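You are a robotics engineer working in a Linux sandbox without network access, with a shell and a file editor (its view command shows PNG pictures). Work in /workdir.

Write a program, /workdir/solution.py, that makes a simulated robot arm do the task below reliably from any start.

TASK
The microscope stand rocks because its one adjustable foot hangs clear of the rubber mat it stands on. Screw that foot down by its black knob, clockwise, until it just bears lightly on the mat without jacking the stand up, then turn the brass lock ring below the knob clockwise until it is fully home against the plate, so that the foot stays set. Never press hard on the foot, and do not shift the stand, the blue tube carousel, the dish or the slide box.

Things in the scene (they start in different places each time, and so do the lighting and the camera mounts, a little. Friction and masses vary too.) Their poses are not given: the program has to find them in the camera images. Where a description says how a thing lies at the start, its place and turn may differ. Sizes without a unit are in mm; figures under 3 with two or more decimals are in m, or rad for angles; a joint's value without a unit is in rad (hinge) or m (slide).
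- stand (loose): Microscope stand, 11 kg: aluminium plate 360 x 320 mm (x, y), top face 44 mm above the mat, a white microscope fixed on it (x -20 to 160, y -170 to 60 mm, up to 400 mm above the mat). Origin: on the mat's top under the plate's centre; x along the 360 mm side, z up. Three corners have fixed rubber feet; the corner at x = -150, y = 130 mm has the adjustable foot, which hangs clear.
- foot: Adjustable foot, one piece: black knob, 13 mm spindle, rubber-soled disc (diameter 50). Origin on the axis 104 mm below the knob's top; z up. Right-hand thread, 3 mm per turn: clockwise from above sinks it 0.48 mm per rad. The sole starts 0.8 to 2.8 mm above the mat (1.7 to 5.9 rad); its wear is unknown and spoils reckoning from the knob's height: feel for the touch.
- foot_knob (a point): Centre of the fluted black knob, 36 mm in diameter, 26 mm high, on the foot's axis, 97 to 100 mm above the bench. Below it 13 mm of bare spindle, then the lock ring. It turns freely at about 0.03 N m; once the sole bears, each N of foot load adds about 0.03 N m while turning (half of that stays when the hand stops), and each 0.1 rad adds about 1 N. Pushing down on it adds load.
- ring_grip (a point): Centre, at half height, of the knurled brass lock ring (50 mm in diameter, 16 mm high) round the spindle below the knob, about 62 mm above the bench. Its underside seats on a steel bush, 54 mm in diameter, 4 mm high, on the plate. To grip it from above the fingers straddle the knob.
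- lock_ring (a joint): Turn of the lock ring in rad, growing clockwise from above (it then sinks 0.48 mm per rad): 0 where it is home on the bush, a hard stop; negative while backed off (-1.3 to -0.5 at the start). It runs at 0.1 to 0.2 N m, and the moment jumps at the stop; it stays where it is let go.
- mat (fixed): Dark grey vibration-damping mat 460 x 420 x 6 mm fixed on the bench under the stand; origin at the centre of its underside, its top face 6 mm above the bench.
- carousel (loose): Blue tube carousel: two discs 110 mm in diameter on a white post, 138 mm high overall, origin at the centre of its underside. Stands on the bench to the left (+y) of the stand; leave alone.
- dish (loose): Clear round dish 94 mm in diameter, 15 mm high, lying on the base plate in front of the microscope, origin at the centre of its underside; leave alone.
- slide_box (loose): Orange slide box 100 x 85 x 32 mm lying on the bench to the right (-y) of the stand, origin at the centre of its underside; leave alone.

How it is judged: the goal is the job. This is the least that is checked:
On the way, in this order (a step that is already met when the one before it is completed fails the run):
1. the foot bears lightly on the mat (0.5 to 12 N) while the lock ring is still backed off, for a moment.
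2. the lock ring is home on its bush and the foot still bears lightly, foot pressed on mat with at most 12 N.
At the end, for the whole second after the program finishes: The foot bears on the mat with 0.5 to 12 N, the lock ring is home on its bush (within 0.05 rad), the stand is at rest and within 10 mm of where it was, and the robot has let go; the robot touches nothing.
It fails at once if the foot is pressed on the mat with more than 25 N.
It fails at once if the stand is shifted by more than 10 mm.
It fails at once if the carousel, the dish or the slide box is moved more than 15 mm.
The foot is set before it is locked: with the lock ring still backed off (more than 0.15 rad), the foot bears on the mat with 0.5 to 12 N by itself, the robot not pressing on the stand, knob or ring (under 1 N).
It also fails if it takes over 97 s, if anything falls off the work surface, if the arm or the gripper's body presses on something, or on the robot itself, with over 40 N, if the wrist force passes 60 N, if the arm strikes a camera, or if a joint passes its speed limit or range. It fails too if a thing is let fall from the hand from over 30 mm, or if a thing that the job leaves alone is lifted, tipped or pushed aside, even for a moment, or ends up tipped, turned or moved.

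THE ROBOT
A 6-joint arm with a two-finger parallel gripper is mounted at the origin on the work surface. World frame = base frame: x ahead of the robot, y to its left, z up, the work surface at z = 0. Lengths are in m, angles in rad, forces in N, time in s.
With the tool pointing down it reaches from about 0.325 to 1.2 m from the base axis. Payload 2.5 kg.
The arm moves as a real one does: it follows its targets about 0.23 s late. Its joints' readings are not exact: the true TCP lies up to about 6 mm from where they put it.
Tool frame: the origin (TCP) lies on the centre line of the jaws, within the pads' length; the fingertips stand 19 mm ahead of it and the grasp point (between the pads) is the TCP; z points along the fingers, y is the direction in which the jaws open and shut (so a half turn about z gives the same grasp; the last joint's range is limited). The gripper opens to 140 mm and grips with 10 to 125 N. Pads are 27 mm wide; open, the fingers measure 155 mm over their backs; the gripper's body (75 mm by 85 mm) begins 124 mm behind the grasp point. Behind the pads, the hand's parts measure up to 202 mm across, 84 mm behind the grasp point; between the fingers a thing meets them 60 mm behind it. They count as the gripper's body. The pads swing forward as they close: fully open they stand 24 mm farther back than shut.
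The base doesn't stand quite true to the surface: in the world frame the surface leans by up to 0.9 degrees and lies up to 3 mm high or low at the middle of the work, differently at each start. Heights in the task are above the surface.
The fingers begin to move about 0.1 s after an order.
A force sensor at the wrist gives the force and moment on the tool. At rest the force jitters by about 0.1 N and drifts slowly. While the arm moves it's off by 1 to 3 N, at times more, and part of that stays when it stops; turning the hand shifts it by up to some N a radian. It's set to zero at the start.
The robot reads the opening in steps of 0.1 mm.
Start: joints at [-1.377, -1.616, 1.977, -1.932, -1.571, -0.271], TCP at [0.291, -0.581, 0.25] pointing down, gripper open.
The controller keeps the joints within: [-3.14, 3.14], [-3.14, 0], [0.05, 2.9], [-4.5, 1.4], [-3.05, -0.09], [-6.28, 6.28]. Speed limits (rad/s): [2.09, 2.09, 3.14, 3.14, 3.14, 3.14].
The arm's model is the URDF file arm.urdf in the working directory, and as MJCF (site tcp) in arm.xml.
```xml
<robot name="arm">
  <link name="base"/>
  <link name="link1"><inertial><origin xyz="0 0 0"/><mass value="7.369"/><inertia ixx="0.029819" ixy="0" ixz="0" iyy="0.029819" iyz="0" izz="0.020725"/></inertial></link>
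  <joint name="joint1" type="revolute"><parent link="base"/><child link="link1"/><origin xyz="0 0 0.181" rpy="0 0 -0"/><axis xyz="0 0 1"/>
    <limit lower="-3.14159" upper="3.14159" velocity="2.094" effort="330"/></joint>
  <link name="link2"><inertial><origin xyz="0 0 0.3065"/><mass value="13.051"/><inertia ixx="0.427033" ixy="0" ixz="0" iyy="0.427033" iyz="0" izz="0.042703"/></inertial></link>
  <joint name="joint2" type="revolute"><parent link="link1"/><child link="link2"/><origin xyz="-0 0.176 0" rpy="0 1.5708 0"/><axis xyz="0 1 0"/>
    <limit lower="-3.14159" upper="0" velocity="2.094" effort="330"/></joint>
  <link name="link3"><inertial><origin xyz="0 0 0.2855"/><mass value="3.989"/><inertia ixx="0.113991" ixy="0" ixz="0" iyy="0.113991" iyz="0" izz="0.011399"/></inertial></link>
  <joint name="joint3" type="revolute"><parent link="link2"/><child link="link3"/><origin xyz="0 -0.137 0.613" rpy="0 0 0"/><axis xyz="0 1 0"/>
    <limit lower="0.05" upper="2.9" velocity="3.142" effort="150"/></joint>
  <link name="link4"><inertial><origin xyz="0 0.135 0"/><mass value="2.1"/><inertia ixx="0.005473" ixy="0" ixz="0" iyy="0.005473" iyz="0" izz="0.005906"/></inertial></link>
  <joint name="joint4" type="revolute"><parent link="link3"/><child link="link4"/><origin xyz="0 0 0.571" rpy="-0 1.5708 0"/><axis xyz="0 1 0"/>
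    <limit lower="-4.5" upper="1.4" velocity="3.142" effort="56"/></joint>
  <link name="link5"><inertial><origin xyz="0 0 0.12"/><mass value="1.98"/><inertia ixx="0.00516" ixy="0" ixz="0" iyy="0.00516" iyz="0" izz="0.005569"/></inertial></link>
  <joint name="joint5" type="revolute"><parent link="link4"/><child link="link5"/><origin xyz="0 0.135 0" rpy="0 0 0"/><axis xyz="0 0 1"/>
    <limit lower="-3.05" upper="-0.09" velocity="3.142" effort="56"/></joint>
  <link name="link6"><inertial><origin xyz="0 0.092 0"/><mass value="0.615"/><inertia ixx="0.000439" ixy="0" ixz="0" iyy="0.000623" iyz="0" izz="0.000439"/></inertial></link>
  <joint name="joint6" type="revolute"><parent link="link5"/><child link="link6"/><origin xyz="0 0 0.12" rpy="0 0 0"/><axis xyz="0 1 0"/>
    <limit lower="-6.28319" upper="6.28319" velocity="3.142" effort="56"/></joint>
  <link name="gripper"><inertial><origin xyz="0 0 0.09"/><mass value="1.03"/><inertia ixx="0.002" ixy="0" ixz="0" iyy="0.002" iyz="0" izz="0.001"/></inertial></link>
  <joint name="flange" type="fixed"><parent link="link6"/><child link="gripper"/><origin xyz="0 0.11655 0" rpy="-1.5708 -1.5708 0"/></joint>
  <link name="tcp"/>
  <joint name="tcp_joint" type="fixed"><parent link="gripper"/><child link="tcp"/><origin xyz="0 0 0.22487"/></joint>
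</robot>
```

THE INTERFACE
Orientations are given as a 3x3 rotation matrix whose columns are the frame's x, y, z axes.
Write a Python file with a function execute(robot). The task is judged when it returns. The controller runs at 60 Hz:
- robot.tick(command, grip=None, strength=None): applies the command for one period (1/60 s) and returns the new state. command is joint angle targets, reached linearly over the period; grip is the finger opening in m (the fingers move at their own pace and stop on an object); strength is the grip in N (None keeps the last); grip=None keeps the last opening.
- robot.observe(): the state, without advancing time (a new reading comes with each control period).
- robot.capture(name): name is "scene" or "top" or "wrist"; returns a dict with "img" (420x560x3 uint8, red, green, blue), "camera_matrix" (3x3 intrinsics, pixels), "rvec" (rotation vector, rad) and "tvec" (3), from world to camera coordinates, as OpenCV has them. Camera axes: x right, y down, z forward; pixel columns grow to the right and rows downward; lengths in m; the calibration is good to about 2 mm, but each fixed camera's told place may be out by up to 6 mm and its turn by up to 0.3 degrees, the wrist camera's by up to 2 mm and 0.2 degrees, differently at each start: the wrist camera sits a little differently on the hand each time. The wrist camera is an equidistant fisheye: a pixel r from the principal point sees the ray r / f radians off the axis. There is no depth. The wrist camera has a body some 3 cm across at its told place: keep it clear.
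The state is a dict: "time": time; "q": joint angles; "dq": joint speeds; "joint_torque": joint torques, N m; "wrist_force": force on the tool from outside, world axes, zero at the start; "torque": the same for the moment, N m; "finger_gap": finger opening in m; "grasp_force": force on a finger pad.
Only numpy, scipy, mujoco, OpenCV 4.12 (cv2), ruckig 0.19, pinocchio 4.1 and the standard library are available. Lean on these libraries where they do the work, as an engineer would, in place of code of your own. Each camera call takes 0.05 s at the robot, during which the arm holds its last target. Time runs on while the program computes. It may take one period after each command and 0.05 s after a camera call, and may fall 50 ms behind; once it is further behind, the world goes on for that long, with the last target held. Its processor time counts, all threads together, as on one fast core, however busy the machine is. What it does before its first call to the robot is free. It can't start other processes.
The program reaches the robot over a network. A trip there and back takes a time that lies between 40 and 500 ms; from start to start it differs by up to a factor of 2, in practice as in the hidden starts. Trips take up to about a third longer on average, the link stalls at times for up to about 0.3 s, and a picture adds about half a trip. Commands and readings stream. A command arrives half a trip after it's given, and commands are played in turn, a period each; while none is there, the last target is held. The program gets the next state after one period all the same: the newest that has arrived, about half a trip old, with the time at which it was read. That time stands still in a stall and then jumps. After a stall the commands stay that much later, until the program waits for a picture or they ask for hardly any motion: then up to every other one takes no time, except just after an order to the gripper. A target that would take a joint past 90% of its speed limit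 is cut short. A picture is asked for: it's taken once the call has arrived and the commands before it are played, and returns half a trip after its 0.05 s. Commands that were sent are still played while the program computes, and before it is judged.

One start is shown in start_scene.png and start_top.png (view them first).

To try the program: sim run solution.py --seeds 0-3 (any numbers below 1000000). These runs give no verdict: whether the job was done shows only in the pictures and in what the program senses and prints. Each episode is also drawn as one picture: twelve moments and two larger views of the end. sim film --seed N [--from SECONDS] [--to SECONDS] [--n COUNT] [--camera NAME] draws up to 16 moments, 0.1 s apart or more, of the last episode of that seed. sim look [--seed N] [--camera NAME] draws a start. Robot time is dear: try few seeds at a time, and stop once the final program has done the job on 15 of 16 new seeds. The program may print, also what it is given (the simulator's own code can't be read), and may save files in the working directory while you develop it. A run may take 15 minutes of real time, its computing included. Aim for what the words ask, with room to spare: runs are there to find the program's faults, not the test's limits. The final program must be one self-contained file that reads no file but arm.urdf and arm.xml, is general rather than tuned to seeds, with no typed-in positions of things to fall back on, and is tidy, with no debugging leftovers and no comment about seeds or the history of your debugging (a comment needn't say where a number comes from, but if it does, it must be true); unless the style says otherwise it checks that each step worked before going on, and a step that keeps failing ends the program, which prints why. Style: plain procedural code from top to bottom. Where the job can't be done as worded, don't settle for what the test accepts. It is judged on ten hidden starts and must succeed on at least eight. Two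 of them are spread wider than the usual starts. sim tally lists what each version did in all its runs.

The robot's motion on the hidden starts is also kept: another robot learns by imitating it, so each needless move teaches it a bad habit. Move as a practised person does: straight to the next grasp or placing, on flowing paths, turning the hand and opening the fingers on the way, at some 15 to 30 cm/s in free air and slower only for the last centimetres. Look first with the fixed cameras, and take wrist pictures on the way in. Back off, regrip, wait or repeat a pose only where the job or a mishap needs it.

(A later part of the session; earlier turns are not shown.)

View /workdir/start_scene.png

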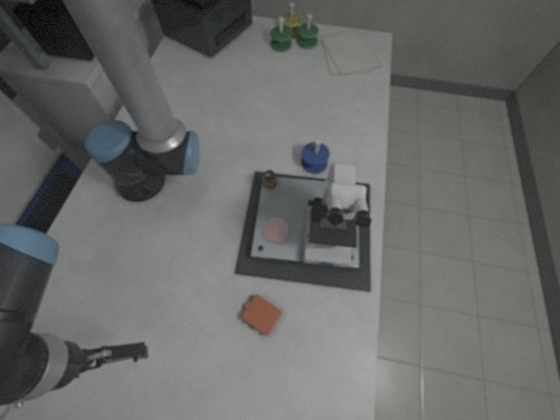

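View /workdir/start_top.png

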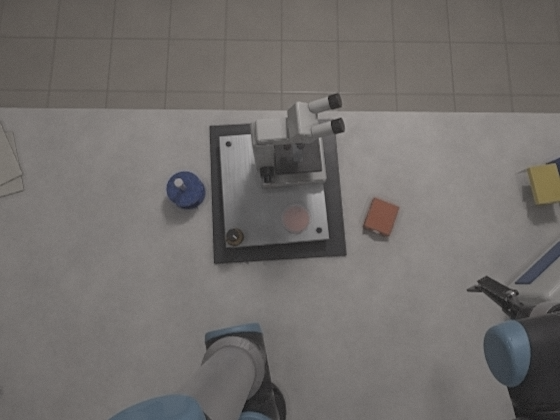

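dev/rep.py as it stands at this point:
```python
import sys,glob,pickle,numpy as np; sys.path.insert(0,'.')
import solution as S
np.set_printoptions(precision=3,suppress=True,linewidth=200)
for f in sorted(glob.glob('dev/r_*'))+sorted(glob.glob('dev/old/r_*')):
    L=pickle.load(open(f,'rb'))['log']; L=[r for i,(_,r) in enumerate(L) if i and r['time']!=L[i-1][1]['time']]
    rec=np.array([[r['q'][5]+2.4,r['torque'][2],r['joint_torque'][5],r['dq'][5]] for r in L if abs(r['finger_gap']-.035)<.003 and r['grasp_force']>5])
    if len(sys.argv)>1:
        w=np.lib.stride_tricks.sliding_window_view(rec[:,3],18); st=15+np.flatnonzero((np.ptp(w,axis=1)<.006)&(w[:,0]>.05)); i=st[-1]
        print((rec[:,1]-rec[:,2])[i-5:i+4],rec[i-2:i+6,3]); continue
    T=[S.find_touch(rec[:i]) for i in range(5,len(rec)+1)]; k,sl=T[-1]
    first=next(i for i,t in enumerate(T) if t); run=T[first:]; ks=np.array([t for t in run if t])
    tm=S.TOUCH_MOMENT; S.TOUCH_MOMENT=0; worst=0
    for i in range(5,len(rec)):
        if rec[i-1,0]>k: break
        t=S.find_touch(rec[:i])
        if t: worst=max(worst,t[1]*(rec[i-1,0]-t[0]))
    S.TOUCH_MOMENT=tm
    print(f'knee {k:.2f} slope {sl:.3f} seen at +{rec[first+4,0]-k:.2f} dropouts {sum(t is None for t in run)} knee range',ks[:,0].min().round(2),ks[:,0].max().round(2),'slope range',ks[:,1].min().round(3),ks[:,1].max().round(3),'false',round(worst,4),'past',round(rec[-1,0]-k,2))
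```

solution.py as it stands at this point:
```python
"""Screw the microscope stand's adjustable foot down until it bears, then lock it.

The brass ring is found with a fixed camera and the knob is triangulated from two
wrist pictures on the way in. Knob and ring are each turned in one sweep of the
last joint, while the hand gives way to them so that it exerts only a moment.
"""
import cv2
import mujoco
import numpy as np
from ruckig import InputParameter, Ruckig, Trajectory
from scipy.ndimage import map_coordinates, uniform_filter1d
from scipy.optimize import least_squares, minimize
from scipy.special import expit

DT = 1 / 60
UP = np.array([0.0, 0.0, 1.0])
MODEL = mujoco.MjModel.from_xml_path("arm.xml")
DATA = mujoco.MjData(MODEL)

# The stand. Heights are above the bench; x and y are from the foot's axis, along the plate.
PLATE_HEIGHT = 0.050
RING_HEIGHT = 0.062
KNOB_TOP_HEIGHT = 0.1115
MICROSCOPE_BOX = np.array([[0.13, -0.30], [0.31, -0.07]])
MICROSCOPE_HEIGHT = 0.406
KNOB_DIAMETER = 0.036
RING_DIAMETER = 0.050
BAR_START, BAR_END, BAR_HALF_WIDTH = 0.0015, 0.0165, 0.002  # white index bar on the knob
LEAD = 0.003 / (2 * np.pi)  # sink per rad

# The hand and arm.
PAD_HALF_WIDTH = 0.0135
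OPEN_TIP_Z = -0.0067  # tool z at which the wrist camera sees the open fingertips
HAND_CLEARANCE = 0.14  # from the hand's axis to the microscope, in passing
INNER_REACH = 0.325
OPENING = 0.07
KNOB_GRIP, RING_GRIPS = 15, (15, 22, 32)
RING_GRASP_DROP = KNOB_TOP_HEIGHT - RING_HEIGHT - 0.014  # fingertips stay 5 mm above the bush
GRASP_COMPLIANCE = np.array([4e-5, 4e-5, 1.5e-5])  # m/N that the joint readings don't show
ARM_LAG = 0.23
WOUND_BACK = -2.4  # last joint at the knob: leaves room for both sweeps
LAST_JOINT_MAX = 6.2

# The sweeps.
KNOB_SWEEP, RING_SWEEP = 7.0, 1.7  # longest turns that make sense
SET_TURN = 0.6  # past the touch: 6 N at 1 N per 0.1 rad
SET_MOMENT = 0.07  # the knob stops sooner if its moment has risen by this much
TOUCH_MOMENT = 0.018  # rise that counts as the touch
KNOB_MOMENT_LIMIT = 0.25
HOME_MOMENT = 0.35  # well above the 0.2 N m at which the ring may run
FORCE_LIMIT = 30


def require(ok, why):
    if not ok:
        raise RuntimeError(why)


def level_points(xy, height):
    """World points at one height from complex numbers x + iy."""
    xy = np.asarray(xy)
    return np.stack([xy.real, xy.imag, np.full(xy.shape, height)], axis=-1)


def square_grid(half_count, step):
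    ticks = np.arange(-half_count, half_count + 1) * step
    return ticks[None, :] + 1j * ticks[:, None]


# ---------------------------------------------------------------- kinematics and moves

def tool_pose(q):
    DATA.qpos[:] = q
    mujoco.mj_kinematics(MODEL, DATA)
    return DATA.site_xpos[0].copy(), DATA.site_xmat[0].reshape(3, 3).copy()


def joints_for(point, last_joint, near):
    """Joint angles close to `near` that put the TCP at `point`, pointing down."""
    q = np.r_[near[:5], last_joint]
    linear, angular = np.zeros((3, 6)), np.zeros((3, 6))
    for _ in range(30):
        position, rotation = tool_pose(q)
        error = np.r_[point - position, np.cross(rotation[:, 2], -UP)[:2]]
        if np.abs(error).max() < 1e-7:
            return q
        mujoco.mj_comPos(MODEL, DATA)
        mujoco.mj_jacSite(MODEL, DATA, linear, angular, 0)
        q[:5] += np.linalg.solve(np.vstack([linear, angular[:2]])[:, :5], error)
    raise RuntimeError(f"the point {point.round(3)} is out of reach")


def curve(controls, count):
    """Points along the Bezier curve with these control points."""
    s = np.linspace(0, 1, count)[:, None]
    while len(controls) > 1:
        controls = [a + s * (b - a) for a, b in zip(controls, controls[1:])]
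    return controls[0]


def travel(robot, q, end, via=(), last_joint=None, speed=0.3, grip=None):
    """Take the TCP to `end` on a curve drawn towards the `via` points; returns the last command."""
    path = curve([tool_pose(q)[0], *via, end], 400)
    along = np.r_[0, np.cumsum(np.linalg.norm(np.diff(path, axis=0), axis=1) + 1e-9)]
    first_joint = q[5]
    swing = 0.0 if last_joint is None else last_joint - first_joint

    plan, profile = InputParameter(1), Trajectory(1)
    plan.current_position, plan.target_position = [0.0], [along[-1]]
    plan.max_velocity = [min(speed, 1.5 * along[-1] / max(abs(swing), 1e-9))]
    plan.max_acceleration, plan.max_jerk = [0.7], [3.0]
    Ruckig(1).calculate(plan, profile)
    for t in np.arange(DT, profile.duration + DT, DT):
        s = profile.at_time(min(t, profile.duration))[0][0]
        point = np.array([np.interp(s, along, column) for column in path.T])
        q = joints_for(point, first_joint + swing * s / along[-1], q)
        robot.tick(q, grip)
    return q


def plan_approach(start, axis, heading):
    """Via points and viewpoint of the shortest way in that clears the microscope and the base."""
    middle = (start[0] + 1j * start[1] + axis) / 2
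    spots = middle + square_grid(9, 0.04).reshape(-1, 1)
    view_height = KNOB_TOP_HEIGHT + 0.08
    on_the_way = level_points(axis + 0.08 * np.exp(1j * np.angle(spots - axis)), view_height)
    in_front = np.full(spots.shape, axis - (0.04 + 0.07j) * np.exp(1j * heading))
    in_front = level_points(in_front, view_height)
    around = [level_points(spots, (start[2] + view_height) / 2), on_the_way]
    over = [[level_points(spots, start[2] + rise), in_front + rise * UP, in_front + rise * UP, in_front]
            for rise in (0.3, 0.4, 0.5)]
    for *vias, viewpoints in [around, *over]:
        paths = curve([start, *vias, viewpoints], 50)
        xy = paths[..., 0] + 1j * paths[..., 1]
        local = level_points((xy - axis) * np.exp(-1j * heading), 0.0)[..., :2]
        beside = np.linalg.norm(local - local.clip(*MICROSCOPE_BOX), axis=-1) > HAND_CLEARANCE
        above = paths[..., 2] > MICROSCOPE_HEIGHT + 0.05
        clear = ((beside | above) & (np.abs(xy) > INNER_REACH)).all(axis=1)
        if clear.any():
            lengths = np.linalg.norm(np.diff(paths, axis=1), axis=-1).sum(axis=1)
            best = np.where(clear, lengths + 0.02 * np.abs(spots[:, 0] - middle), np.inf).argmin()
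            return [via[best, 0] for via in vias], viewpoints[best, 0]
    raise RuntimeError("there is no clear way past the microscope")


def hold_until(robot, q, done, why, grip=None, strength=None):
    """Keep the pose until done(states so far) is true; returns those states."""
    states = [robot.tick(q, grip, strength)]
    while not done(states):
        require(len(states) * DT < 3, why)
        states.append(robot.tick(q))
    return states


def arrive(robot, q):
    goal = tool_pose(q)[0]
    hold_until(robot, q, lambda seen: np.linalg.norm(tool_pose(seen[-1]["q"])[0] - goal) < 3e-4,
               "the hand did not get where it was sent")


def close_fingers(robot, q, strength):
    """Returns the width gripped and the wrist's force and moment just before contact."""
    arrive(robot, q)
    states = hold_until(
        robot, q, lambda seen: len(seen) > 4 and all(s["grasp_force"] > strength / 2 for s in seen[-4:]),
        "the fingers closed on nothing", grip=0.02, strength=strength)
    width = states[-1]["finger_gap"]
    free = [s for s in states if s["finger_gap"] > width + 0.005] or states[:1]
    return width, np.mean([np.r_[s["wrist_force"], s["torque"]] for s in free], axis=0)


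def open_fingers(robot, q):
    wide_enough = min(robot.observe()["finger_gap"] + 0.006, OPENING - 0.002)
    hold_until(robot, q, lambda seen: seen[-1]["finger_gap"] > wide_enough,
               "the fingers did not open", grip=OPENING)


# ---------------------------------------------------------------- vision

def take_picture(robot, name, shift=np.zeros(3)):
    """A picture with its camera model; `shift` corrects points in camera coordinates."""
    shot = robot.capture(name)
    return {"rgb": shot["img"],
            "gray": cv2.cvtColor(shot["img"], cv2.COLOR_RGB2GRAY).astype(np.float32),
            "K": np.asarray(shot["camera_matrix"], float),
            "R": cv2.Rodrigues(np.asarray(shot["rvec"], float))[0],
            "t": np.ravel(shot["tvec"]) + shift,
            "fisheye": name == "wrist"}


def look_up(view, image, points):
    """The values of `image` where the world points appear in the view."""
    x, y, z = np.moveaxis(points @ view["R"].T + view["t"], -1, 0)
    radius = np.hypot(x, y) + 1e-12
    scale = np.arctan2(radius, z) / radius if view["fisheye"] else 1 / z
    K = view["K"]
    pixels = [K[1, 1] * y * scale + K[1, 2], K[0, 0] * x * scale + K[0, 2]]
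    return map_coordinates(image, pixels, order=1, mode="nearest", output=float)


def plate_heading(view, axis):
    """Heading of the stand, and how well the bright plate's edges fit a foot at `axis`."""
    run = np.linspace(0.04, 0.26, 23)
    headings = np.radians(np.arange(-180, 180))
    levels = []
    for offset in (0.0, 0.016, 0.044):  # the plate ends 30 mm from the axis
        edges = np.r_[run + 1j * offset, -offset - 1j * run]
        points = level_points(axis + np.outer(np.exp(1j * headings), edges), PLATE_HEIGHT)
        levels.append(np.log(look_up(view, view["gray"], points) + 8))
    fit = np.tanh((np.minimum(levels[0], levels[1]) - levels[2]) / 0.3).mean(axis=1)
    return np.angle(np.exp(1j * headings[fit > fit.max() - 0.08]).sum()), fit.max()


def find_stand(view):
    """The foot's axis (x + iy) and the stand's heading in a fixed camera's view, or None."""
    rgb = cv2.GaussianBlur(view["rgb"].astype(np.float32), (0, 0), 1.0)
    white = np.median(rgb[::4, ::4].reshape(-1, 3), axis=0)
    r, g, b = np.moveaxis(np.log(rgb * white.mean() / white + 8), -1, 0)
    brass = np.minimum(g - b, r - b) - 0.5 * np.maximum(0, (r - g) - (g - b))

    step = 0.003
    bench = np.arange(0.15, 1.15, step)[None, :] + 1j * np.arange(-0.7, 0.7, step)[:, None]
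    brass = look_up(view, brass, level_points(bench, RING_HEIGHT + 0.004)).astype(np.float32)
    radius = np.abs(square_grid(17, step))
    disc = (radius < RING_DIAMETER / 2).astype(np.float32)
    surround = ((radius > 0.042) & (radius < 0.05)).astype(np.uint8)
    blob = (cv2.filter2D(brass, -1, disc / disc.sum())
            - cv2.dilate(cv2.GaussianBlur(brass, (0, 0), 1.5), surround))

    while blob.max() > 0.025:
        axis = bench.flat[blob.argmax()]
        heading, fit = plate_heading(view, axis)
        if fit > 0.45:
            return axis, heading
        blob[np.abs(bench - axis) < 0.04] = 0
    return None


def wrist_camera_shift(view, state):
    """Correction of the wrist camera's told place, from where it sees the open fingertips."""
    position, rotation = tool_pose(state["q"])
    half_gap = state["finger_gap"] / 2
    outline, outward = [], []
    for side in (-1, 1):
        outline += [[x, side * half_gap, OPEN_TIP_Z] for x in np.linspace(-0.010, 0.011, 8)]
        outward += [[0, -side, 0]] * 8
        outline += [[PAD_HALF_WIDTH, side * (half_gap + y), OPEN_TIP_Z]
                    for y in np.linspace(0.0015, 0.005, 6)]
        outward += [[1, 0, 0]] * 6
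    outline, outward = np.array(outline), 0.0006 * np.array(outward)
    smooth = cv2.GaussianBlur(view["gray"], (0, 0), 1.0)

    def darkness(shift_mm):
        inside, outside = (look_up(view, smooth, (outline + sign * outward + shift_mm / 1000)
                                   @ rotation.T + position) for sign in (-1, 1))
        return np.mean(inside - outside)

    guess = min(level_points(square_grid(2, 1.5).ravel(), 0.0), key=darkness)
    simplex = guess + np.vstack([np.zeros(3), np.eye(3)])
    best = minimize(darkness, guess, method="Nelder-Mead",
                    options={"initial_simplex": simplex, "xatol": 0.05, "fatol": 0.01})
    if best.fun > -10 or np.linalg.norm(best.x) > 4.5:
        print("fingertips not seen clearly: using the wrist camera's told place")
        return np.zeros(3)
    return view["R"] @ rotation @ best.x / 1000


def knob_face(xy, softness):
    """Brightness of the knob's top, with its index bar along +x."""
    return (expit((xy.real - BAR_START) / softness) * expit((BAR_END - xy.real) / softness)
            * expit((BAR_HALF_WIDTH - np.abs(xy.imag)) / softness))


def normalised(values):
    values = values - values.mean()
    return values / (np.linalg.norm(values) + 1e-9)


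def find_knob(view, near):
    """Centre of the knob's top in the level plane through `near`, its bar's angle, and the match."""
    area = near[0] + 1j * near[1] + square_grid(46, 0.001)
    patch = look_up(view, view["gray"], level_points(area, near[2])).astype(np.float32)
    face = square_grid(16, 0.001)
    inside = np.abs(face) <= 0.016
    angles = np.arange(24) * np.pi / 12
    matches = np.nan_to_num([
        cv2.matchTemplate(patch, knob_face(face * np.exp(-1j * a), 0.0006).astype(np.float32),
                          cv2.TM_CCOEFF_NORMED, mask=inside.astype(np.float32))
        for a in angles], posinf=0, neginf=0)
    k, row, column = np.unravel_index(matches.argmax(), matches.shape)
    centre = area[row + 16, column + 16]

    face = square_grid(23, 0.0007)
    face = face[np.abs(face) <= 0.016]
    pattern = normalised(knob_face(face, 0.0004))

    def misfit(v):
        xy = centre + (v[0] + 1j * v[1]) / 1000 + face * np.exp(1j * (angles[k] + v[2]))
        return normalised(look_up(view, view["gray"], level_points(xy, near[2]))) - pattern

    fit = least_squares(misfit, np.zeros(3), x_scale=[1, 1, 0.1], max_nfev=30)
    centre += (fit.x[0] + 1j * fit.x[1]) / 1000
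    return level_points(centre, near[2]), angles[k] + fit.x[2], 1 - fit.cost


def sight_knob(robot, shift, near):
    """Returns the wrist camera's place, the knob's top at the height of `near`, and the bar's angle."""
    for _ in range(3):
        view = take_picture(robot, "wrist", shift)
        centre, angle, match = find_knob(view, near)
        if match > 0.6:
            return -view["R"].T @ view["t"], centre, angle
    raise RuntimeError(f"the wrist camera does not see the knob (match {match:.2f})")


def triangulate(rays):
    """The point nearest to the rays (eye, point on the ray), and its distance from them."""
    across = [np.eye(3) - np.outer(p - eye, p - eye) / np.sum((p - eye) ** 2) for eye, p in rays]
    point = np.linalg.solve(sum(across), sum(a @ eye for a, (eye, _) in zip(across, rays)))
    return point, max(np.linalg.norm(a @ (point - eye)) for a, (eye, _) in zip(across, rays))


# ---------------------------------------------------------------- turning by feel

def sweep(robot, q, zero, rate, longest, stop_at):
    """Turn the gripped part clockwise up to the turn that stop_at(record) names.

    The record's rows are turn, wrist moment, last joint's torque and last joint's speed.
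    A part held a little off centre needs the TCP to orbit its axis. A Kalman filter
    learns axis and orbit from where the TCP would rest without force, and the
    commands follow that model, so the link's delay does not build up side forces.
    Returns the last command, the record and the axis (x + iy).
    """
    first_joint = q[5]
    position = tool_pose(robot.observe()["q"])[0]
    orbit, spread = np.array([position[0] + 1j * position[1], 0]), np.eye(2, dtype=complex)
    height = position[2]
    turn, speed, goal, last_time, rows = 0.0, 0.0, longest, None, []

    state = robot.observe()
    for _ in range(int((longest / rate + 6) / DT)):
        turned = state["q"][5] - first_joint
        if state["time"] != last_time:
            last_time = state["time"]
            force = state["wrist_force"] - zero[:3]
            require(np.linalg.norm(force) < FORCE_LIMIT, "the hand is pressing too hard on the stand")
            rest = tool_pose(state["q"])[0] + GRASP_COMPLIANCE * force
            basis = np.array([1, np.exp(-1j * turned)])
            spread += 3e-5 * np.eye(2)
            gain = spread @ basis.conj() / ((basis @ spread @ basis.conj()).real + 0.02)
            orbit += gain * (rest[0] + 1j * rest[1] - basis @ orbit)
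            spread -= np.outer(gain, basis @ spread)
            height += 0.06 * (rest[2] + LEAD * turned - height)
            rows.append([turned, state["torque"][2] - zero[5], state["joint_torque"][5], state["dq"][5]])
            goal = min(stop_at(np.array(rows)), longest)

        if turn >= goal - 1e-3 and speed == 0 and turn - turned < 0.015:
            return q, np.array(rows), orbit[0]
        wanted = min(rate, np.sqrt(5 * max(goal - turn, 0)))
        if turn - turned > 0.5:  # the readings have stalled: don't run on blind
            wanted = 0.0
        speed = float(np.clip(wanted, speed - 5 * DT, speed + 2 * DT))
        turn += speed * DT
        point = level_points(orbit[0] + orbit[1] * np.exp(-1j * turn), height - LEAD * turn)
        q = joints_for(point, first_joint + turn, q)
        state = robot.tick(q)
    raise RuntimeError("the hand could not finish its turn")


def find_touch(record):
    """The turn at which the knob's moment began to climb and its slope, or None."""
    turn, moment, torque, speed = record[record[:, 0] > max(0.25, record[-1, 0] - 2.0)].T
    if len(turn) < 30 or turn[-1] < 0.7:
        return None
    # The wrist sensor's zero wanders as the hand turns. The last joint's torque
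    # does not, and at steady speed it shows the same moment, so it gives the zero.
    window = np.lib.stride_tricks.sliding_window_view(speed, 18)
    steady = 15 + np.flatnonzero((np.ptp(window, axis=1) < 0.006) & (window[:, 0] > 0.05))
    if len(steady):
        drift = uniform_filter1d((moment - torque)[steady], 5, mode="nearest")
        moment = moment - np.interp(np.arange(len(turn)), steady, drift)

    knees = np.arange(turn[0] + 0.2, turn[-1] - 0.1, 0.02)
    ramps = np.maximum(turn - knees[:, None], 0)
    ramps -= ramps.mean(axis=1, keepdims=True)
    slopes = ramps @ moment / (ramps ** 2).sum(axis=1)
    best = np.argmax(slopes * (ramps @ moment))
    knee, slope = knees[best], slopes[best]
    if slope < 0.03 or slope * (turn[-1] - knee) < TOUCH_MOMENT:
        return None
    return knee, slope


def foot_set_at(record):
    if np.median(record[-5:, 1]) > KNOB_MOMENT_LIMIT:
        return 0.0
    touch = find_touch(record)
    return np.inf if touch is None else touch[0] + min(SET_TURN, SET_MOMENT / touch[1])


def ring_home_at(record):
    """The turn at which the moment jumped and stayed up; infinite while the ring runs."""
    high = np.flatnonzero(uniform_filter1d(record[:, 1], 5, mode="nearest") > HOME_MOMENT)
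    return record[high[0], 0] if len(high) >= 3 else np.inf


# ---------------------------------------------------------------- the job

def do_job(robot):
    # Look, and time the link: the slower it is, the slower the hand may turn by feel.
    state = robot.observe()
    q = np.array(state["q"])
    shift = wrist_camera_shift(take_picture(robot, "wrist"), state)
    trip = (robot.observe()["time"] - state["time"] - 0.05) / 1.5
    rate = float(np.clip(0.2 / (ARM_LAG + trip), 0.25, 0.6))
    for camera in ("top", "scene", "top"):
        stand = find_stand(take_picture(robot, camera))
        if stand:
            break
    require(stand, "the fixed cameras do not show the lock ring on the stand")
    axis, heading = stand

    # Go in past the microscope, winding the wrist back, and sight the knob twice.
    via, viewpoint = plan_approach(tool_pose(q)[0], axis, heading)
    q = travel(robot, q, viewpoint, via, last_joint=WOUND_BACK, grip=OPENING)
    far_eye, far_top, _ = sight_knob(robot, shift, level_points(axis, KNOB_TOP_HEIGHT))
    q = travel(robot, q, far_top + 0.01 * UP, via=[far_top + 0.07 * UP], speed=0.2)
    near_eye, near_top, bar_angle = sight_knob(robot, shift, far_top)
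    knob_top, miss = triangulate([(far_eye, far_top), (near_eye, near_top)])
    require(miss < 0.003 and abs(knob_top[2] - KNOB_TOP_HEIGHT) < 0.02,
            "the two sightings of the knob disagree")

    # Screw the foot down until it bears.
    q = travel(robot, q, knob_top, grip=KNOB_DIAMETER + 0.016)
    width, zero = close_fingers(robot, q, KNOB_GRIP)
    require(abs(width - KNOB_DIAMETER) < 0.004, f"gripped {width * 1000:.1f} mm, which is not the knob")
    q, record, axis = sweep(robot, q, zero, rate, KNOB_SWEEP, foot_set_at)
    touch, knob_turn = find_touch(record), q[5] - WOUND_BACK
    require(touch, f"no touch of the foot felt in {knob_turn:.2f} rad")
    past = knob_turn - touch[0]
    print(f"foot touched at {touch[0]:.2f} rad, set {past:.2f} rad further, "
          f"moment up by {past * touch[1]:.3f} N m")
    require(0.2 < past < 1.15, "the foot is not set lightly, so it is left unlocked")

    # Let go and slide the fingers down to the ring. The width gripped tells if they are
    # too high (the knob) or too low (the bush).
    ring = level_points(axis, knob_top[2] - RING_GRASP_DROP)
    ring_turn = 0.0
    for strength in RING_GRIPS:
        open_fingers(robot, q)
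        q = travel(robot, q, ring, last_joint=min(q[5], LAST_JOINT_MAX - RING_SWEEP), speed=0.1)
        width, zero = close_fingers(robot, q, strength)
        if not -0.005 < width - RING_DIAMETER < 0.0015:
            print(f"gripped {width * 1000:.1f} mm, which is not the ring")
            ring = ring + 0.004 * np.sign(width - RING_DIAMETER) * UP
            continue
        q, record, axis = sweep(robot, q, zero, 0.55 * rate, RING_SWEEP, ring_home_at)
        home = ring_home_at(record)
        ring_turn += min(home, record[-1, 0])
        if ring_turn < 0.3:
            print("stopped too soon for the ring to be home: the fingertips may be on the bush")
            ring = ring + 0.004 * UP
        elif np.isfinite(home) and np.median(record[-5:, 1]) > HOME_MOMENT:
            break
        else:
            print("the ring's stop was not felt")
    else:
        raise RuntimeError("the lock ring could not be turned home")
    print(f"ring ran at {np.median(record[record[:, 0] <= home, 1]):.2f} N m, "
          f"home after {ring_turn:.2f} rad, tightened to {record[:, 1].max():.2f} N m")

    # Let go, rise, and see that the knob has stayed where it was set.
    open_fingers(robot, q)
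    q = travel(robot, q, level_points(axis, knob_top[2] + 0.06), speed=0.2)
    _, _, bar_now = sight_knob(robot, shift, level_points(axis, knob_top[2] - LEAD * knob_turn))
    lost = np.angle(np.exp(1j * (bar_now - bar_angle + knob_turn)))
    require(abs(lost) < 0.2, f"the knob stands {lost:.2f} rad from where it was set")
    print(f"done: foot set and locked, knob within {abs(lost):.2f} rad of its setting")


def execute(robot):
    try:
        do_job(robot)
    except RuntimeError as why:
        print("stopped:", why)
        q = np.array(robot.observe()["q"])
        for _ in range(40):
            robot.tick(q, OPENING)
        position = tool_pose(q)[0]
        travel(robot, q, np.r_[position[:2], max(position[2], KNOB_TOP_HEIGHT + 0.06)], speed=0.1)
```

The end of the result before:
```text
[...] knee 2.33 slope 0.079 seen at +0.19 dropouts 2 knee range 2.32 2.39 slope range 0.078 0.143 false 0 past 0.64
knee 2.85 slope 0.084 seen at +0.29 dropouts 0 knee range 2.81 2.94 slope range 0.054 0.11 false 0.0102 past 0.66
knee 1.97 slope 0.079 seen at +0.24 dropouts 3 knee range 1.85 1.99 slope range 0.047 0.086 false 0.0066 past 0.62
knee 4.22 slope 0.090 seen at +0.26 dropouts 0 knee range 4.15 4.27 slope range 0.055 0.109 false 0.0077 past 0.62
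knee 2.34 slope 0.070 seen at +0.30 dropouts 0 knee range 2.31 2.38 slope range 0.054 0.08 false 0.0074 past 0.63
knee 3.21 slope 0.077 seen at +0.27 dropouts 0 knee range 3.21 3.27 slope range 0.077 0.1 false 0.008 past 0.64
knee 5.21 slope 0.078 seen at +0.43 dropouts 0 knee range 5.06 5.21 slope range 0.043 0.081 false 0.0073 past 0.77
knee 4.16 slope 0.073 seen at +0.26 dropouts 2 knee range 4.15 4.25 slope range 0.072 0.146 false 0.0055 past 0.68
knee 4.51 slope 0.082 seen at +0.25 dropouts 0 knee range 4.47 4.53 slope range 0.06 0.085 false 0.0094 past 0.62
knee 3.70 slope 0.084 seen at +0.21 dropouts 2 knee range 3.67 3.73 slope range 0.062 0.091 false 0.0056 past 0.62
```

```bash
cd /workdir; python - <<'E'
s=open('solution.py').read()
a=s.index("    # The wrist sensor's zero wanders"); b=s.index("    knees = np.arange")
s=s[:a]+'''    # The wrist sensor's zero wanders as the hand turns. The last joint's torque
    # does not, and at steady speed it shows the same moment, so it gives the zero.
    # A reading counts as steady if the speed holds from 15 before it to 6 after it.
    window = np.lib.stride_tricks.sliding_window_view(speed, 22)
    steady = 15 + np.flatnonzero((np.ptp(window, axis=1) < 0.006) & (window[:, 0] > 0.05))
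    if len(steady) > 10:
        drift = median_filter((moment - torque)[steady], 11, mode="mirror")
        moment = moment - np.interp(np.arange(len(turn)), steady, drift)

'''+s[b:]
s=s.replace("import map_coordinates, uniform_filter1d","import map_coordinates, median_filter, uniform_filter1d").replace("0.2 < past < 1.15","0.2 < past < 1.05")
open('solution.py','w').write(s)
E
python dev/rep.py; echo corrupted; sed 's/^    if len(sys.argv)>1:/    j=np.flatnonzero(rec[:,3]>np.median(rec[:,3])-.002)[-1]; rec[j-8:j,2]-=.06\n    if 0:/' dev/rep.py > dev/rep2.py; python dev/rep2.py
```

```text
knee 3.02 slope 0.060 seen at +0.30 dropouts 0 knee range 3.02 3.08 slope range 0.06 0.083 false 0.011 past 0.63
knee 5.05 slope 0.077 seen at +0.24 dropouts 5 knee range 5.05 5.09 slope range 0.06 0.09 false 0.0125 past 0.62
knee 4.39 slope 0.077 seen at +0.27 dropouts 0 knee range 4.38 4.44 slope range 0.075 0.101 false 0.0119 past 0.65
knee 2.33 slope 0.086 seen at +0.18 dropouts 3 knee range 2.31 2.35 slope range 0.074 0.118 false 0.0102 past 0.64
knee 2.85 slope 0.080 seen at +0.25 dropouts 2 knee range 2.8 2.91 slope range 0.052 0.097 false 0.0149 past 0.66
knee 1.95 slope 0.064 seen at +0.31 dropouts 3 knee range 1.76 1.97 slope range 0.037 0.084 false 0.0105 past 0.64
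knee 4.22 slope 0.095 seen at +0.21 dropouts 2 knee range 4.19 4.28 slope range 0.059 0.116 false 0.0111 past 0.62
knee 2.34 slope 0.068 seen at +0.34 dropouts 0 knee range 2.31 2.39 slope range 0.055 0.081 false 0.0116 past 0.63
knee 3.23 slope 0.086 seen at +0.24 dropouts 0 knee range 3.23 3.26 slope range 0.072 0.099 false 0.0153 past 0.62
knee 5.19 slope 0.076 seen at +0.45 dropouts 0 knee range 5.19 5.24 slope range 0.075 0.098 false 0.0082 past 0.79
knee 4.28 slope 0.116 seen at +0.18 dropouts 0 knee range 4.22 4.28 slope range 0.08 0.144 false 0.011 past 0.56
knee 4.49 slope 0.072 seen at +0.29 dropouts 0 knee range 4.47 4.52 slope range 0.058 0.086 false 0.0124 past 0.64
knee 3.70 slope 0.074 seen at +0.26 dropouts 0 knee range 3.66 3.72 slope range 0.058 0.093 false 0.0091 past 0.62
corrupted
knee 3.00 slope 0.046 seen at +0.32 dropouts 0 knee range 3.0 3.08 slope range 0.045 0.083 false 0.011 past 0.65
Traceback (most recent call last):
  File "/workdir/dev/rep2.py", line 11, in <module>
    T=[S.find_touch(rec[:i]) for i in range(5,len(rec)+1)]; k,sl=T[-1]
                                                            ^^^^
TypeError: cannot unpack non-iterable NoneType object
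```

```bash
cd /workdir; python - <<'E'
s=open('solution.py').read()
a=s.index("    # The wrist sensor's zero wanders"); b=s.index("    knees = np.arange")
s=s[:a]+'''    # The wrist sensor's zero wanders as the hand turns. The last joint's torque does not,
    # but it shows the knob's moment only at steady speed (held from 15 readings before
    # to 6 after). So the torque is used there, and the re-zeroed wrist sensor elsewhere.
    window = np.lib.stride_tricks.sliding_window_view(speed, 22)
    steady = 15 + np.flatnonzero((np.ptp(window, axis=1) < 0.006) & (window[:, 0] > 0.05))
    if len(steady) > 15:
        drift = median_filter((moment - torque)[steady], 31, mode="mirror")
        moment = moment - np.interp(np.arange(len(turn)), steady, drift)
        moment[steady] = torque[steady]

'''+s[b:]
open('solution.py','w').write(s)
E
python dev/rep.py; echo corrupted;  sed -i 's/rec\[j-8:j,2\]-=.06/rec[j-7:j,2]-=.1/' dev/rep2.py; python dev/rep2.py
```

```text
knee 3.02 slope 0.067 seen at +0.31 dropouts 0 knee range 3.01 3.1 slope range 0.056 0.09 false 0.0091 past 0.63
knee 5.05 slope 0.076 seen at +0.30 dropouts 0 knee range 5.02 5.09 slope range 0.06 0.09 false 0.0074 past 0.62
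knee 4.39 slope 0.076 seen at +0.27 dropouts 0 knee range 4.38 4.45 slope range 0.074 0.098 false 0 past 0.65
knee 2.33 slope 0.084 seen at +0.17 dropouts 0 knee range 2.33 2.39 slope range 0.078 0.168 false 0.0092 past 0.64
knee 2.85 slope 0.075 seen at +0.23 dropouts 2 knee range 2.81 2.89 slope range 0.054 0.088 false 0.0111 past 0.66
knee 1.95 slope 0.070 seen at +0.30 dropouts 0 knee range 1.85 1.96 slope range 0.046 0.074 false 0.0056 past 0.64
knee 4.22 slope 0.086 seen at +0.26 dropouts 0 knee range 4.15 4.24 slope range 0.055 0.094 false 0.0091 past 0.62
knee 2.34 slope 0.069 seen at +0.35 dropouts 0 knee range 2.29 2.37 slope range 0.047 0.078 false 0.0058 past 0.63
knee 3.23 slope 0.084 seen at +0.21 dropouts 0 knee range 3.22 3.28 slope range 0.082 0.119 false 0.0072 past 0.62
knee 5.19 slope 0.078 seen at +0.45 dropouts 0 knee range 5.19 5.24 slope range 0.067 0.096 false 0.0064 past 0.79
knee 4.24 slope 0.104 seen at +0.22 dropouts 0 knee range 4.21 4.25 slope range 0.081 0.104 false 0.0085 past 0.6
knee 4.49 slope 0.076 seen at +0.26 dropouts 1 knee range 4.48 4.52 slope range 0.062 0.084 false 0.0081 past 0.64
knee 3.68 slope 0.076 seen at +0.26 dropouts 0 knee range 3.66 3.71 slope range 0.059 0.083 false 0.0062 past 0.64
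corrupted
knee 3.06 slope 0.065 seen at +0.27 dropouts 0 knee range 2.96 3.08 slope range 0.036 0.081 false 0.0091 past 0.59
knee 5.41 slope 0.186 seen at +-0.06 dropouts 3 knee range 4.97 5.42 slope range 0.035 0.397 false 0.0245 past 0.26
knee 4.41 slope 0.067 seen at +0.25 dropouts 0 knee range 4.31 4.45 slope range 0.04 0.093 false 0 past 0.63
knee 2.35 slope 0.080 seen at +0.15 dropouts 0 knee range 2.3 2.39 slope range 0.057 0.168 false 0.0092 past 0.62
knee 2.93 slope 0.077 seen at +0.15 dropouts 4 knee range 2.7 3.25 slope range 0.031 0.432 false 0.0111 past 0.58
knee 2.29 slope 0.151 seen at +-0.04 dropouts 6 knee range 1.85 2.3 slope range 0.046 0.36 false 0.0211 past 0.3
knee 4.54 slope 0.173 seen at +-0.06 dropouts 4 knee range 4.11 4.56 slope range 0.038 0.393 false 0.0253 past 0.3
knee 2.42 slope 0.076 seen at +0.27 dropouts 2 knee range 2.27 2.71 slope range 0.036 0.383 false 0.0058 past 0.55
knee 3.25 slope 0.081 seen at +0.19 dropouts 0 knee range 3.17 3.28 slope range 0.057 0.119 false 0.0072 past 0.6
knee 5.21 slope 0.072 seen at +0.43 dropouts 0 knee range 5.11 5.24 slope range 0.047 0.096 false 0.0064 past 0.77
knee 4.28 slope 0.108 seen at +0.18 dropouts 0 knee range 4.17 4.28 slope range 0.067 0.108 false 0.0085 past 0.56
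knee 4.51 slope 0.076 seen at +0.24 dropouts 1 knee range 4.43 4.51 slope range 0.054 0.08 false 0.0081 past 0.62
knee 4.06 slope 0.201 seen at +-0.12 dropouts 3 knee range 3.6 4.07 slope range 0.036 0.436 false 0.0267 past 0.26
```

```bash
cd /workdir; sed -i "s/The record's rows are turn, wrist moment, last joint's torque and last joint's speed./Each row of the record holds turn, wrist moment, and the last joint's torque and speed./" solution.py; sed -n '/turning by feel/,$p' solution.py; sim run solution.py --seeds 3000-3007 | grep -v "printed\|drawn"
```

```text
# ---------------------------------------------------------------- turning by feel

def sweep(robot, q, zero, rate, longest, stop_at):
    """Turn the gripped part clockwise up to the turn that stop_at(record) names.

    Each row of the record holds turn, wrist moment, and the last joint's torque and speed.
    A part held a little off centre needs the TCP to orbit its axis. A Kalman filter
    learns axis and orbit from where the TCP would rest without force, and the
    commands follow that model, so the link's delay does not build up side forces.
    Returns the last command, the record and the axis (x + iy).
    """
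    first_joint = q[5]
    position = tool_pose(robot.observe()["q"])[0]
    orbit, spread = np.array([position[0] + 1j * position[1], 0]), np.eye(2, dtype=complex)
    height = position[2]
    turn, speed, goal, last_time, rows = 0.0, 0.0, longest, None, []

    state = robot.observe()
    for _ in range(int((longest / rate + 6) / DT)):
        turned = state["q"][5] - first_joint
        if state["time"] != last_time:
            last_time = state["time"]
            force = state["wrist_force"] - zero[:3]
            require(np.linalg.norm(force) < FORCE_LIMIT, "the hand is pressing too hard on the stand")
            rest = tool_pose(state["q"])[0] + GRASP_COMPLIANCE * force
            basis = np.array([1, np.exp(-1j * turned)])
            spread += 3e-5 * np.eye(2)
            gain = spread @ basis.conj() / ((basis @ spread @ basis.conj()).real + 0.02)
            orbit += gain * (rest[0] + 1j * rest[1] - basis @ orbit)
            spread -= np.outer(gain, basis @ spread)
            height += 0.06 * (rest[2] + LEAD * turned - height)
            rows.append([turned, state["torque"][2] - zero[5], state["joint_torque"][5], state["dq"][5]])
            goal = min(stop_at(np.array(rows)), longest)

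        if turn >= goal - 1e-3 and speed == 0 and turn - turned < 0.015:
            return q, np.array(rows), orbit[0]
        wanted = min(rate, np.sqrt(5 * max(goal - turn, 0)))
        if turn - turned > 0.5:  # the readings have stalled: don't run on blind
            wanted = 0.0
        speed = float(np.clip(wanted, speed - 5 * DT, speed + 2 * DT))
        turn += speed * DT
        point = level_points(orbit[0] + orbit[1] * np.exp(-1j * turn), height - LEAD * turn)
        q = joints_for(point, first_joint + turn, q)
        state = robot.tick(q)
    raise RuntimeError("the hand could not finish its turn")


def find_touch(record):
    """The turn at which the knob's moment began to climb and its slope, or None."""
    turn, moment, torque, speed = record[record[:, 0] > max(0.25, record[-1, 0] - 2.0)].T
    if len(turn) < 30 or turn[-1] < 0.7:
        return None
    # The wrist sensor's zero wanders as the hand turns. The last joint's torque does not,
    # but it shows the knob's moment only at steady speed (held from 15 readings before
    # to 6 after). So the torque is used there, and the re-zeroed wrist sensor elsewhere.
    window = np.lib.stride_tricks.sliding_window_view(speed, 22)
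    steady = 15 + np.flatnonzero((np.ptp(window, axis=1) < 0.006) & (window[:, 0] > 0.05))
    if len(steady) > 15:
        drift = median_filter((moment - torque)[steady], 31, mode="mirror")
        moment = moment - np.interp(np.arange(len(turn)), steady, drift)
        moment[steady] = torque[steady]

    knees = np.arange(turn[0] + 0.2, turn[-1] - 0.1, 0.02)
    ramps = np.maximum(turn - knees[:, None], 0)
    ramps -= ramps.mean(axis=1, keepdims=True)
    slopes = ramps @ moment / (ramps ** 2).sum(axis=1)
    best = np.argmax(slopes * (ramps @ moment))
    knee, slope = knees[best], slopes[best]
    if slope < 0.03 or slope * (turn[-1] - knee) < TOUCH_MOMENT:
        return None
    return knee, slope


def foot_set_at(record):
    if np.median(record[-5:, 1]) > KNOB_MOMENT_LIMIT:
        return 0.0
    touch = find_touch(record)
    return np.inf if touch is None else touch[0] + min(SET_TURN, SET_MOMENT / touch[1])


def ring_home_at(record):
    """The turn at which the moment jumped and stayed up; infinite while the ring runs."""
    high = np.flatnonzero(uniform_filter1d(record[:, 1], 5, mode="nearest") > HOME_MOMENT)
    return record[high[0], 0] if len(high) >= 3 else np.inf


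# ---------------------------------------------------------------- the job

def do_job(robot):
    # Look, and time the link: the slower it is, the slower the hand may turn by feel.
    state = robot.observe()
    q = np.array(state["q"])
    shift = wrist_camera_shift(take_picture(robot, "wrist"), state)
    trip = (robot.observe()["time"] - state["time"] - 0.05) / 1.5
    rate = float(np.clip(0.2 / (ARM_LAG + trip), 0.25, 0.6))
    for camera in ("top", "scene", "top"):
        stand = find_stand(take_picture(robot, camera))
        if stand:
            break
    require(stand, "the fixed cameras do not show the lock ring on the stand")
    axis, heading = stand

    # Go in past the microscope, winding the wrist back, and sight the knob twice.
    via, viewpoint = plan_approach(tool_pose(q)[0], axis, heading)
    q = travel(robot, q, viewpoint, via, last_joint=WOUND_BACK, grip=OPENING)
    far_eye, far_top, _ = sight_knob(robot, shift, level_points(axis, KNOB_TOP_HEIGHT))
    q = travel(robot, q, far_top + 0.01 * UP, via=[far_top + 0.07 * UP], speed=0.2)
    near_eye, near_top, bar_angle = sight_knob(robot, shift, far_top)
    knob_top, miss = triangulate([(far_eye, far_top), (near_eye, near_top)])
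    require(miss < 0.003 and abs(knob_top[2] - KNOB_TOP_HEIGHT) < 0.02,
            "the two sightings of the knob disagree")

    # Screw the foot down until it bears.
    q = travel(robot, q, knob_top, grip=KNOB_DIAMETER + 0.016)
    width, zero = close_fingers(robot, q, KNOB_GRIP)
    require(abs(width - KNOB_DIAMETER) < 0.004, f"gripped {width * 1000:.1f} mm, which is not the knob")
    q, record, axis = sweep(robot, q, zero, rate, KNOB_SWEEP, foot_set_at)
    touch, knob_turn = find_touch(record), q[5] - WOUND_BACK
    require(touch, f"no touch of the foot felt in {knob_turn:.2f} rad")
    past = knob_turn - touch[0]
    print(f"foot touched at {touch[0]:.2f} rad, set {past:.2f} rad further, "
          f"moment up by {past * touch[1]:.3f} N m")
    require(0.2 < past < 1.05, "the foot is not set lightly, so it is left unlocked")

    # Let go and slide the fingers down to the ring. The width gripped tells if they are
    # too high (the knob) or too low (the bush).
    ring = level_points(axis, knob_top[2] - RING_GRASP_DROP)
    ring_turn = 0.0
    for strength in RING_GRIPS:
        open_fingers(robot, q)
        q = travel(robot, q, ring, last_joint=min(q[5], LAST_JOINT_MAX - RING_SWEEP), speed=0.1)
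        width, zero = close_fingers(robot, q, strength)
        if not -0.005 < width - RING_DIAMETER < 0.0015:
            print(f"gripped {width * 1000:.1f} mm, which is not the ring")
            ring = ring + 0.004 * np.sign(width - RING_DIAMETER) * UP
            continue
        q, record, axis = sweep(robot, q, zero, 0.55 * rate, RING_SWEEP, ring_home_at)
        home = ring_home_at(record)
        ring_turn += min(home, record[-1, 0])
        if ring_turn < 0.3:
            print("stopped too soon for the ring to be home: the fingertips may be on the bush")
            ring = ring + 0.004 * UP
        elif np.isfinite(home) and np.median(record[-5:, 1]) > HOME_MOMENT:
            break
        else:
            print("the ring's stop was not felt")
    else:
        raise RuntimeError("the lock ring could not be turned home")
    print(f"ring ran at {np.median(record[record[:, 0] <= home, 1]):.2f} N m, "
          f"home after {ring_turn:.2f} rad, tightened to {record[:, 1].max():.2f} N m")

    # Let go, rise, and see that the knob has stayed where it was set.
    open_fingers(robot, q)
    q = travel(robot, q, level_points(axis, knob_top[2] + 0.06), speed=0.2)
    _, _, bar_now = sight_knob(robot, shift, level_points(axis, knob_top[2] - LEAD * knob_turn))
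    lost = np.angle(np.exp(1j * (bar_now - bar_angle + knob_turn)))
    require(abs(lost) < 0.2, f"the knob stands {lost:.2f} rad from where it was set")
    print(f"done: foot set and locked, knob within {abs(lost):.2f} rad of its setting")


def execute(robot):
    try:
        do_job(robot)
    except RuntimeError as why:
        print("stopped:", why)
        q = np.array(robot.observe()["q"])
        for _ in range(40):
            robot.tick(q, OPENING)
        position = tool_pose(q)[0]
        travel(robot, q, np.r_[position[:2], max(position[2], KNOB_TOP_HEIGHT + 0.06)], speed=0.1)
seed 3000: ran (24.18 s)
  peaks (forces smoothed over 0.04 s; joint_speed as a share of its limit): {'wrist_N': 5.58, 'joint_speed': 0.37}
    foot touched at 4.56 rad, set 0.63 rad further, moment up by 0.048 N m
    ring ran at 0.16 N m, home after 1.23 rad, tightened to 0.84 N m
    done: foot set and locked, knob within 0.02 rad of its setting
seed 3001: ran (21.99 s)
  peaks (forces smoothed over 0.04 s; joint_speed as a share of its limit): {'wrist_N': 12.71, 'joint_speed': 0.4}
    foot touched at 4.04 rad, set 0.67 rad further, moment up by 0.038 N m
    ring ran at 0.15 N m, home after 0.94 rad, tightened to 0.80 N m
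    done: foot set and locked, knob within 0.02 rad of its setting
seed 3002: ran (25.06 s)
  peaks (forces smoothed over 0.04 s; joint_speed as a share of its limit): {'wrist_N': 5.9, 'joint_speed': 0.37}
    foot touched at 4.96 rad, set 0.65 rad further, moment up by 0.053 N m
    ring ran at 0.15 N m, home after 1.24 rad, tightened to 0.90 N m
    done: foot set and locked, knob within 0.01 rad of its setting
seed 3003: ran (20.35 s)
  peaks (forces smoothed over 0.04 s; joint_speed as a share of its limit): {'wrist_N': 11.09, 'joint_speed': 0.35}
    foot touched at 2.53 rad, set 0.63 rad further, moment up by 0.053 N m
    ring ran at 0.16 N m, home after 1.12 rad, tightened to 0.86 N m
    done: foot set and locked, knob within 0.00 rad of its setting
seed 3004: ran (23.58 s)
  peaks (forces smoothed over 0.04 s; joint_speed as a share of its limit): {'wrist_N': 6.15, 'joint_speed': 0.4}
    foot touched at 4.31 rad, set 0.63 rad further, moment up by 0.048 N m
    ring ran at 0.15 N m, home after 1.28 rad, tightened to 0.94 N m
    done: foot set and locked, knob within 0.02 rad of its setting
seed 3005: ran (22.72 s)
  peaks (forces smoothed over 0.04 s; joint_speed as a share of its limit): {'wrist_N': 11.16, 'joint_speed': 0.41}
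    foot touched at 4.29 rad, set 0.63 rad further, moment up by 0.034 N m
    ring ran at 0.15 N m, home after 0.91 rad, tightened to 0.88 N m
    done: foot set and locked, knob within 0.03 rad of its setting
seed 3006: ran (18.8 s)
  peaks (forces smoothed over 0.04 s; joint_speed as a share of its limit): {'wrist_N': 5.29, 'joint_speed': 0.39}
    foot touched at 2.57 rad, set 0.63 rad further, moment up by 0.055 N m
    ring ran at 0.15 N m, home after 0.89 rad, tightened to 0.96 N m
    done: foot set and locked, knob within 0.01 rad of its setting
seed 3007: ran (18.62 s)
  peaks (forces smoothed over 0.04 s; joint_speed as a share of its limit): {'wrist_N': 10.65, 'joint_speed': 0.41}
    foot touched at 2.36 rad, set 0.63 rad further, moment up by 0.045 N m
    ring ran at 0.15 N m, home after 0.81 rad, tightened to 0.82 N m
    done: foot set and locked, knob within 0.03 rad of its setting
8 run
```

```bash
cd /workdir; sim run solution.py --seeds 3008-3015 | grep -v "printed"; sim tally | tail -2
```

```text
seed 3008: ran (23.67 s)
  peaks (forces smoothed over 0.04 s; joint_speed as a share of its limit): {'wrist_N': 5.67, 'joint_speed': 0.33}
    foot touched at 4.33 rad, set 0.63 rad further, moment up by 0.039 N m
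    ring ran at 0.15 N m, home after 1.24 rad, tightened to 0.87 N m
    done: foot set and locked, knob within 0.01 rad of its setting
seed 3009: ran (21.87 s)
  peaks (forces smoothed over 0.04 s; joint_speed as a share of its limit): {'wrist_N': 11.11, 'joint_speed': 0.32}
    foot touched at 3.11 rad, set 0.60 rad further, moment up by 0.053 N m
    ring ran at 0.15 N m, home after 1.30 rad, tightened to 0.94 N m
    done: foot set and locked, knob within 0.03 rad of its setting
seed 3010: ran (19.55 s)
  peaks (forces smoothed over 0.04 s; joint_speed as a share of its limit): {'wrist_N': 11.53, 'joint_speed': 0.34}
    foot touched at 2.26 rad, set 0.63 rad further, moment up by 0.048 N m
    ring ran at 0.15 N m, home after 1.11 rad, tightened to 0.88 N m
    done: foot set and locked, knob within 0.00 rad of its setting
seed 3011: ran (23.56 s)
  peaks (forces smoothed over 0.04 s; joint_speed as a share of its limit): {'wrist_N': 5.91, 'joint_speed': 0.34}
    foot touched at 4.53 rad, set 0.61 rad further, moment up by 0.048 N m
    ring ran at 0.16 N m, home after 1.26 rad, tightened to 0.85 N m
    done: foot set and locked, knob within 0.01 rad of its setting
seed 3012: ran (19.37 s)
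  peaks (forces smoothed over 0.04 s; joint_speed as a share of its limit): {'wrist_N': 15.99, 'joint_speed': 0.37}
    foot touched at 3.19 rad, set 0.61 rad further, moment up by 0.058 N m
    ring ran at 0.15 N m, home after 0.59 rad, tightened to 0.87 N m
    done: foot set and locked, knob within 0.00 rad of its setting
seed 3013: ran (20.32 s)
  peaks (forces smoothed over 0.04 s; joint_speed as a share of its limit): {'wrist_N': 14.25, 'joint_speed': 0.35}
    foot touched at 3.74 rad, set 0.65 rad further, moment up by 0.050 N m
    ring ran at 0.15 N m, home after 0.52 rad, tightened to 0.92 N m
    done: foot set and locked, knob within 0.02 rad of its setting
seed 3014: ran (17.46 s)
  peaks (forces smoothed over 0.04 s; joint_speed as a share of its limit): {'wrist_N': 10.11, 'joint_speed': 0.39}
    foot touched at 2.05 rad, set 0.61 rad further, moment up by 0.033 N m
    ring ran at 0.16 N m, home after 0.62 rad, tightened to 0.88 N m
    done: foot set and locked, knob within 0.01 rad of its setting
seed 3015: ran (24.52 s)
  peaks (forces smoothed over 0.04 s; joint_speed as a share of its limit): {'wrist_N': 5.71, 'joint_speed': 0.35}
    foot touched at 4.92 rad, set 0.61 rad further, moment up by 0.049 N m
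    ring ran at 0.16 N m, home after 1.17 rad, tightened to 0.95 N m
    done: foot set and locked, knob within 0.02 rad of its setting
seed 3008 drawn, picture: /workdir/pics/film_58_3008.png
seed 3009 drawn, picture: /workdir/pics/film_58_3009.png
seed 3010 drawn, picture: /workdir/pics/film_58_3010.png
seed 3011 drawn, picture: /workdir/pics/film_58_3011.png
seed 3012 drawn, picture: /workdir/pics/film_58_3012.png
seed 3013 drawn, picture: /workdir/pics/film_58_3013.png
seed 3014 drawn, picture: /workdir/pics/film_58_3014.png
seed 3015 drawn, picture: /workdir/pics/film_58_3015.png
8 run
version 11, solution.py: 16 runs, on seeds 2000-2015; peak wrist force 15 N, highest fall 0 mm, largest shift of a thing to be left alone 0 mm
version 12, solution.py as it stands: 16 runs, on seeds 3000-3015; peak wrist force 16 N, highest fall 0 mm, largest shift of a thing to be left alone 0 mm
```

View /workdir/pics/film_58_3012.png

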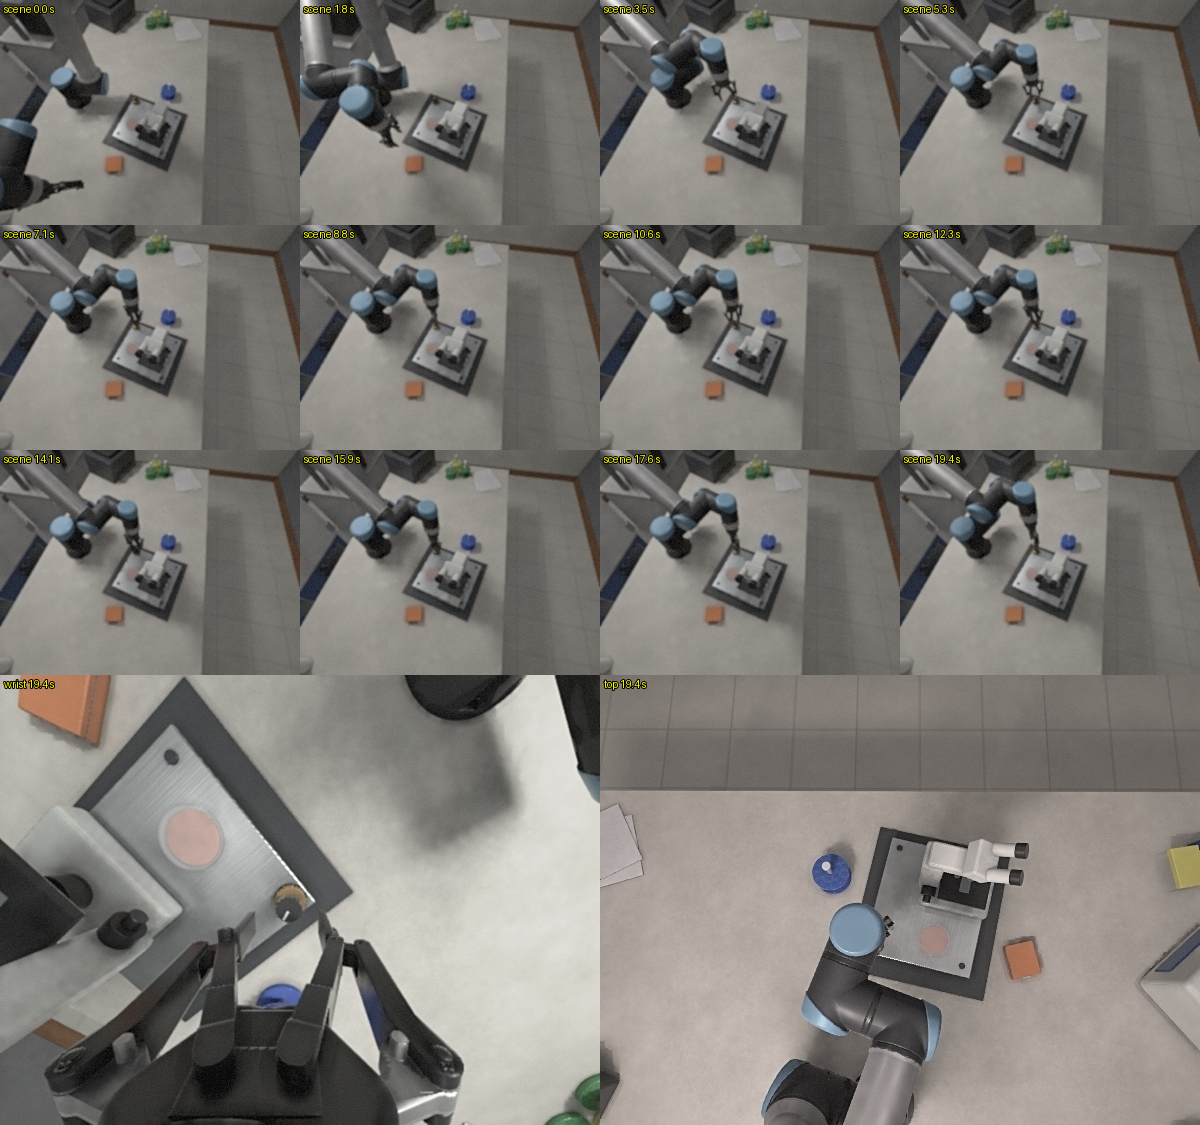

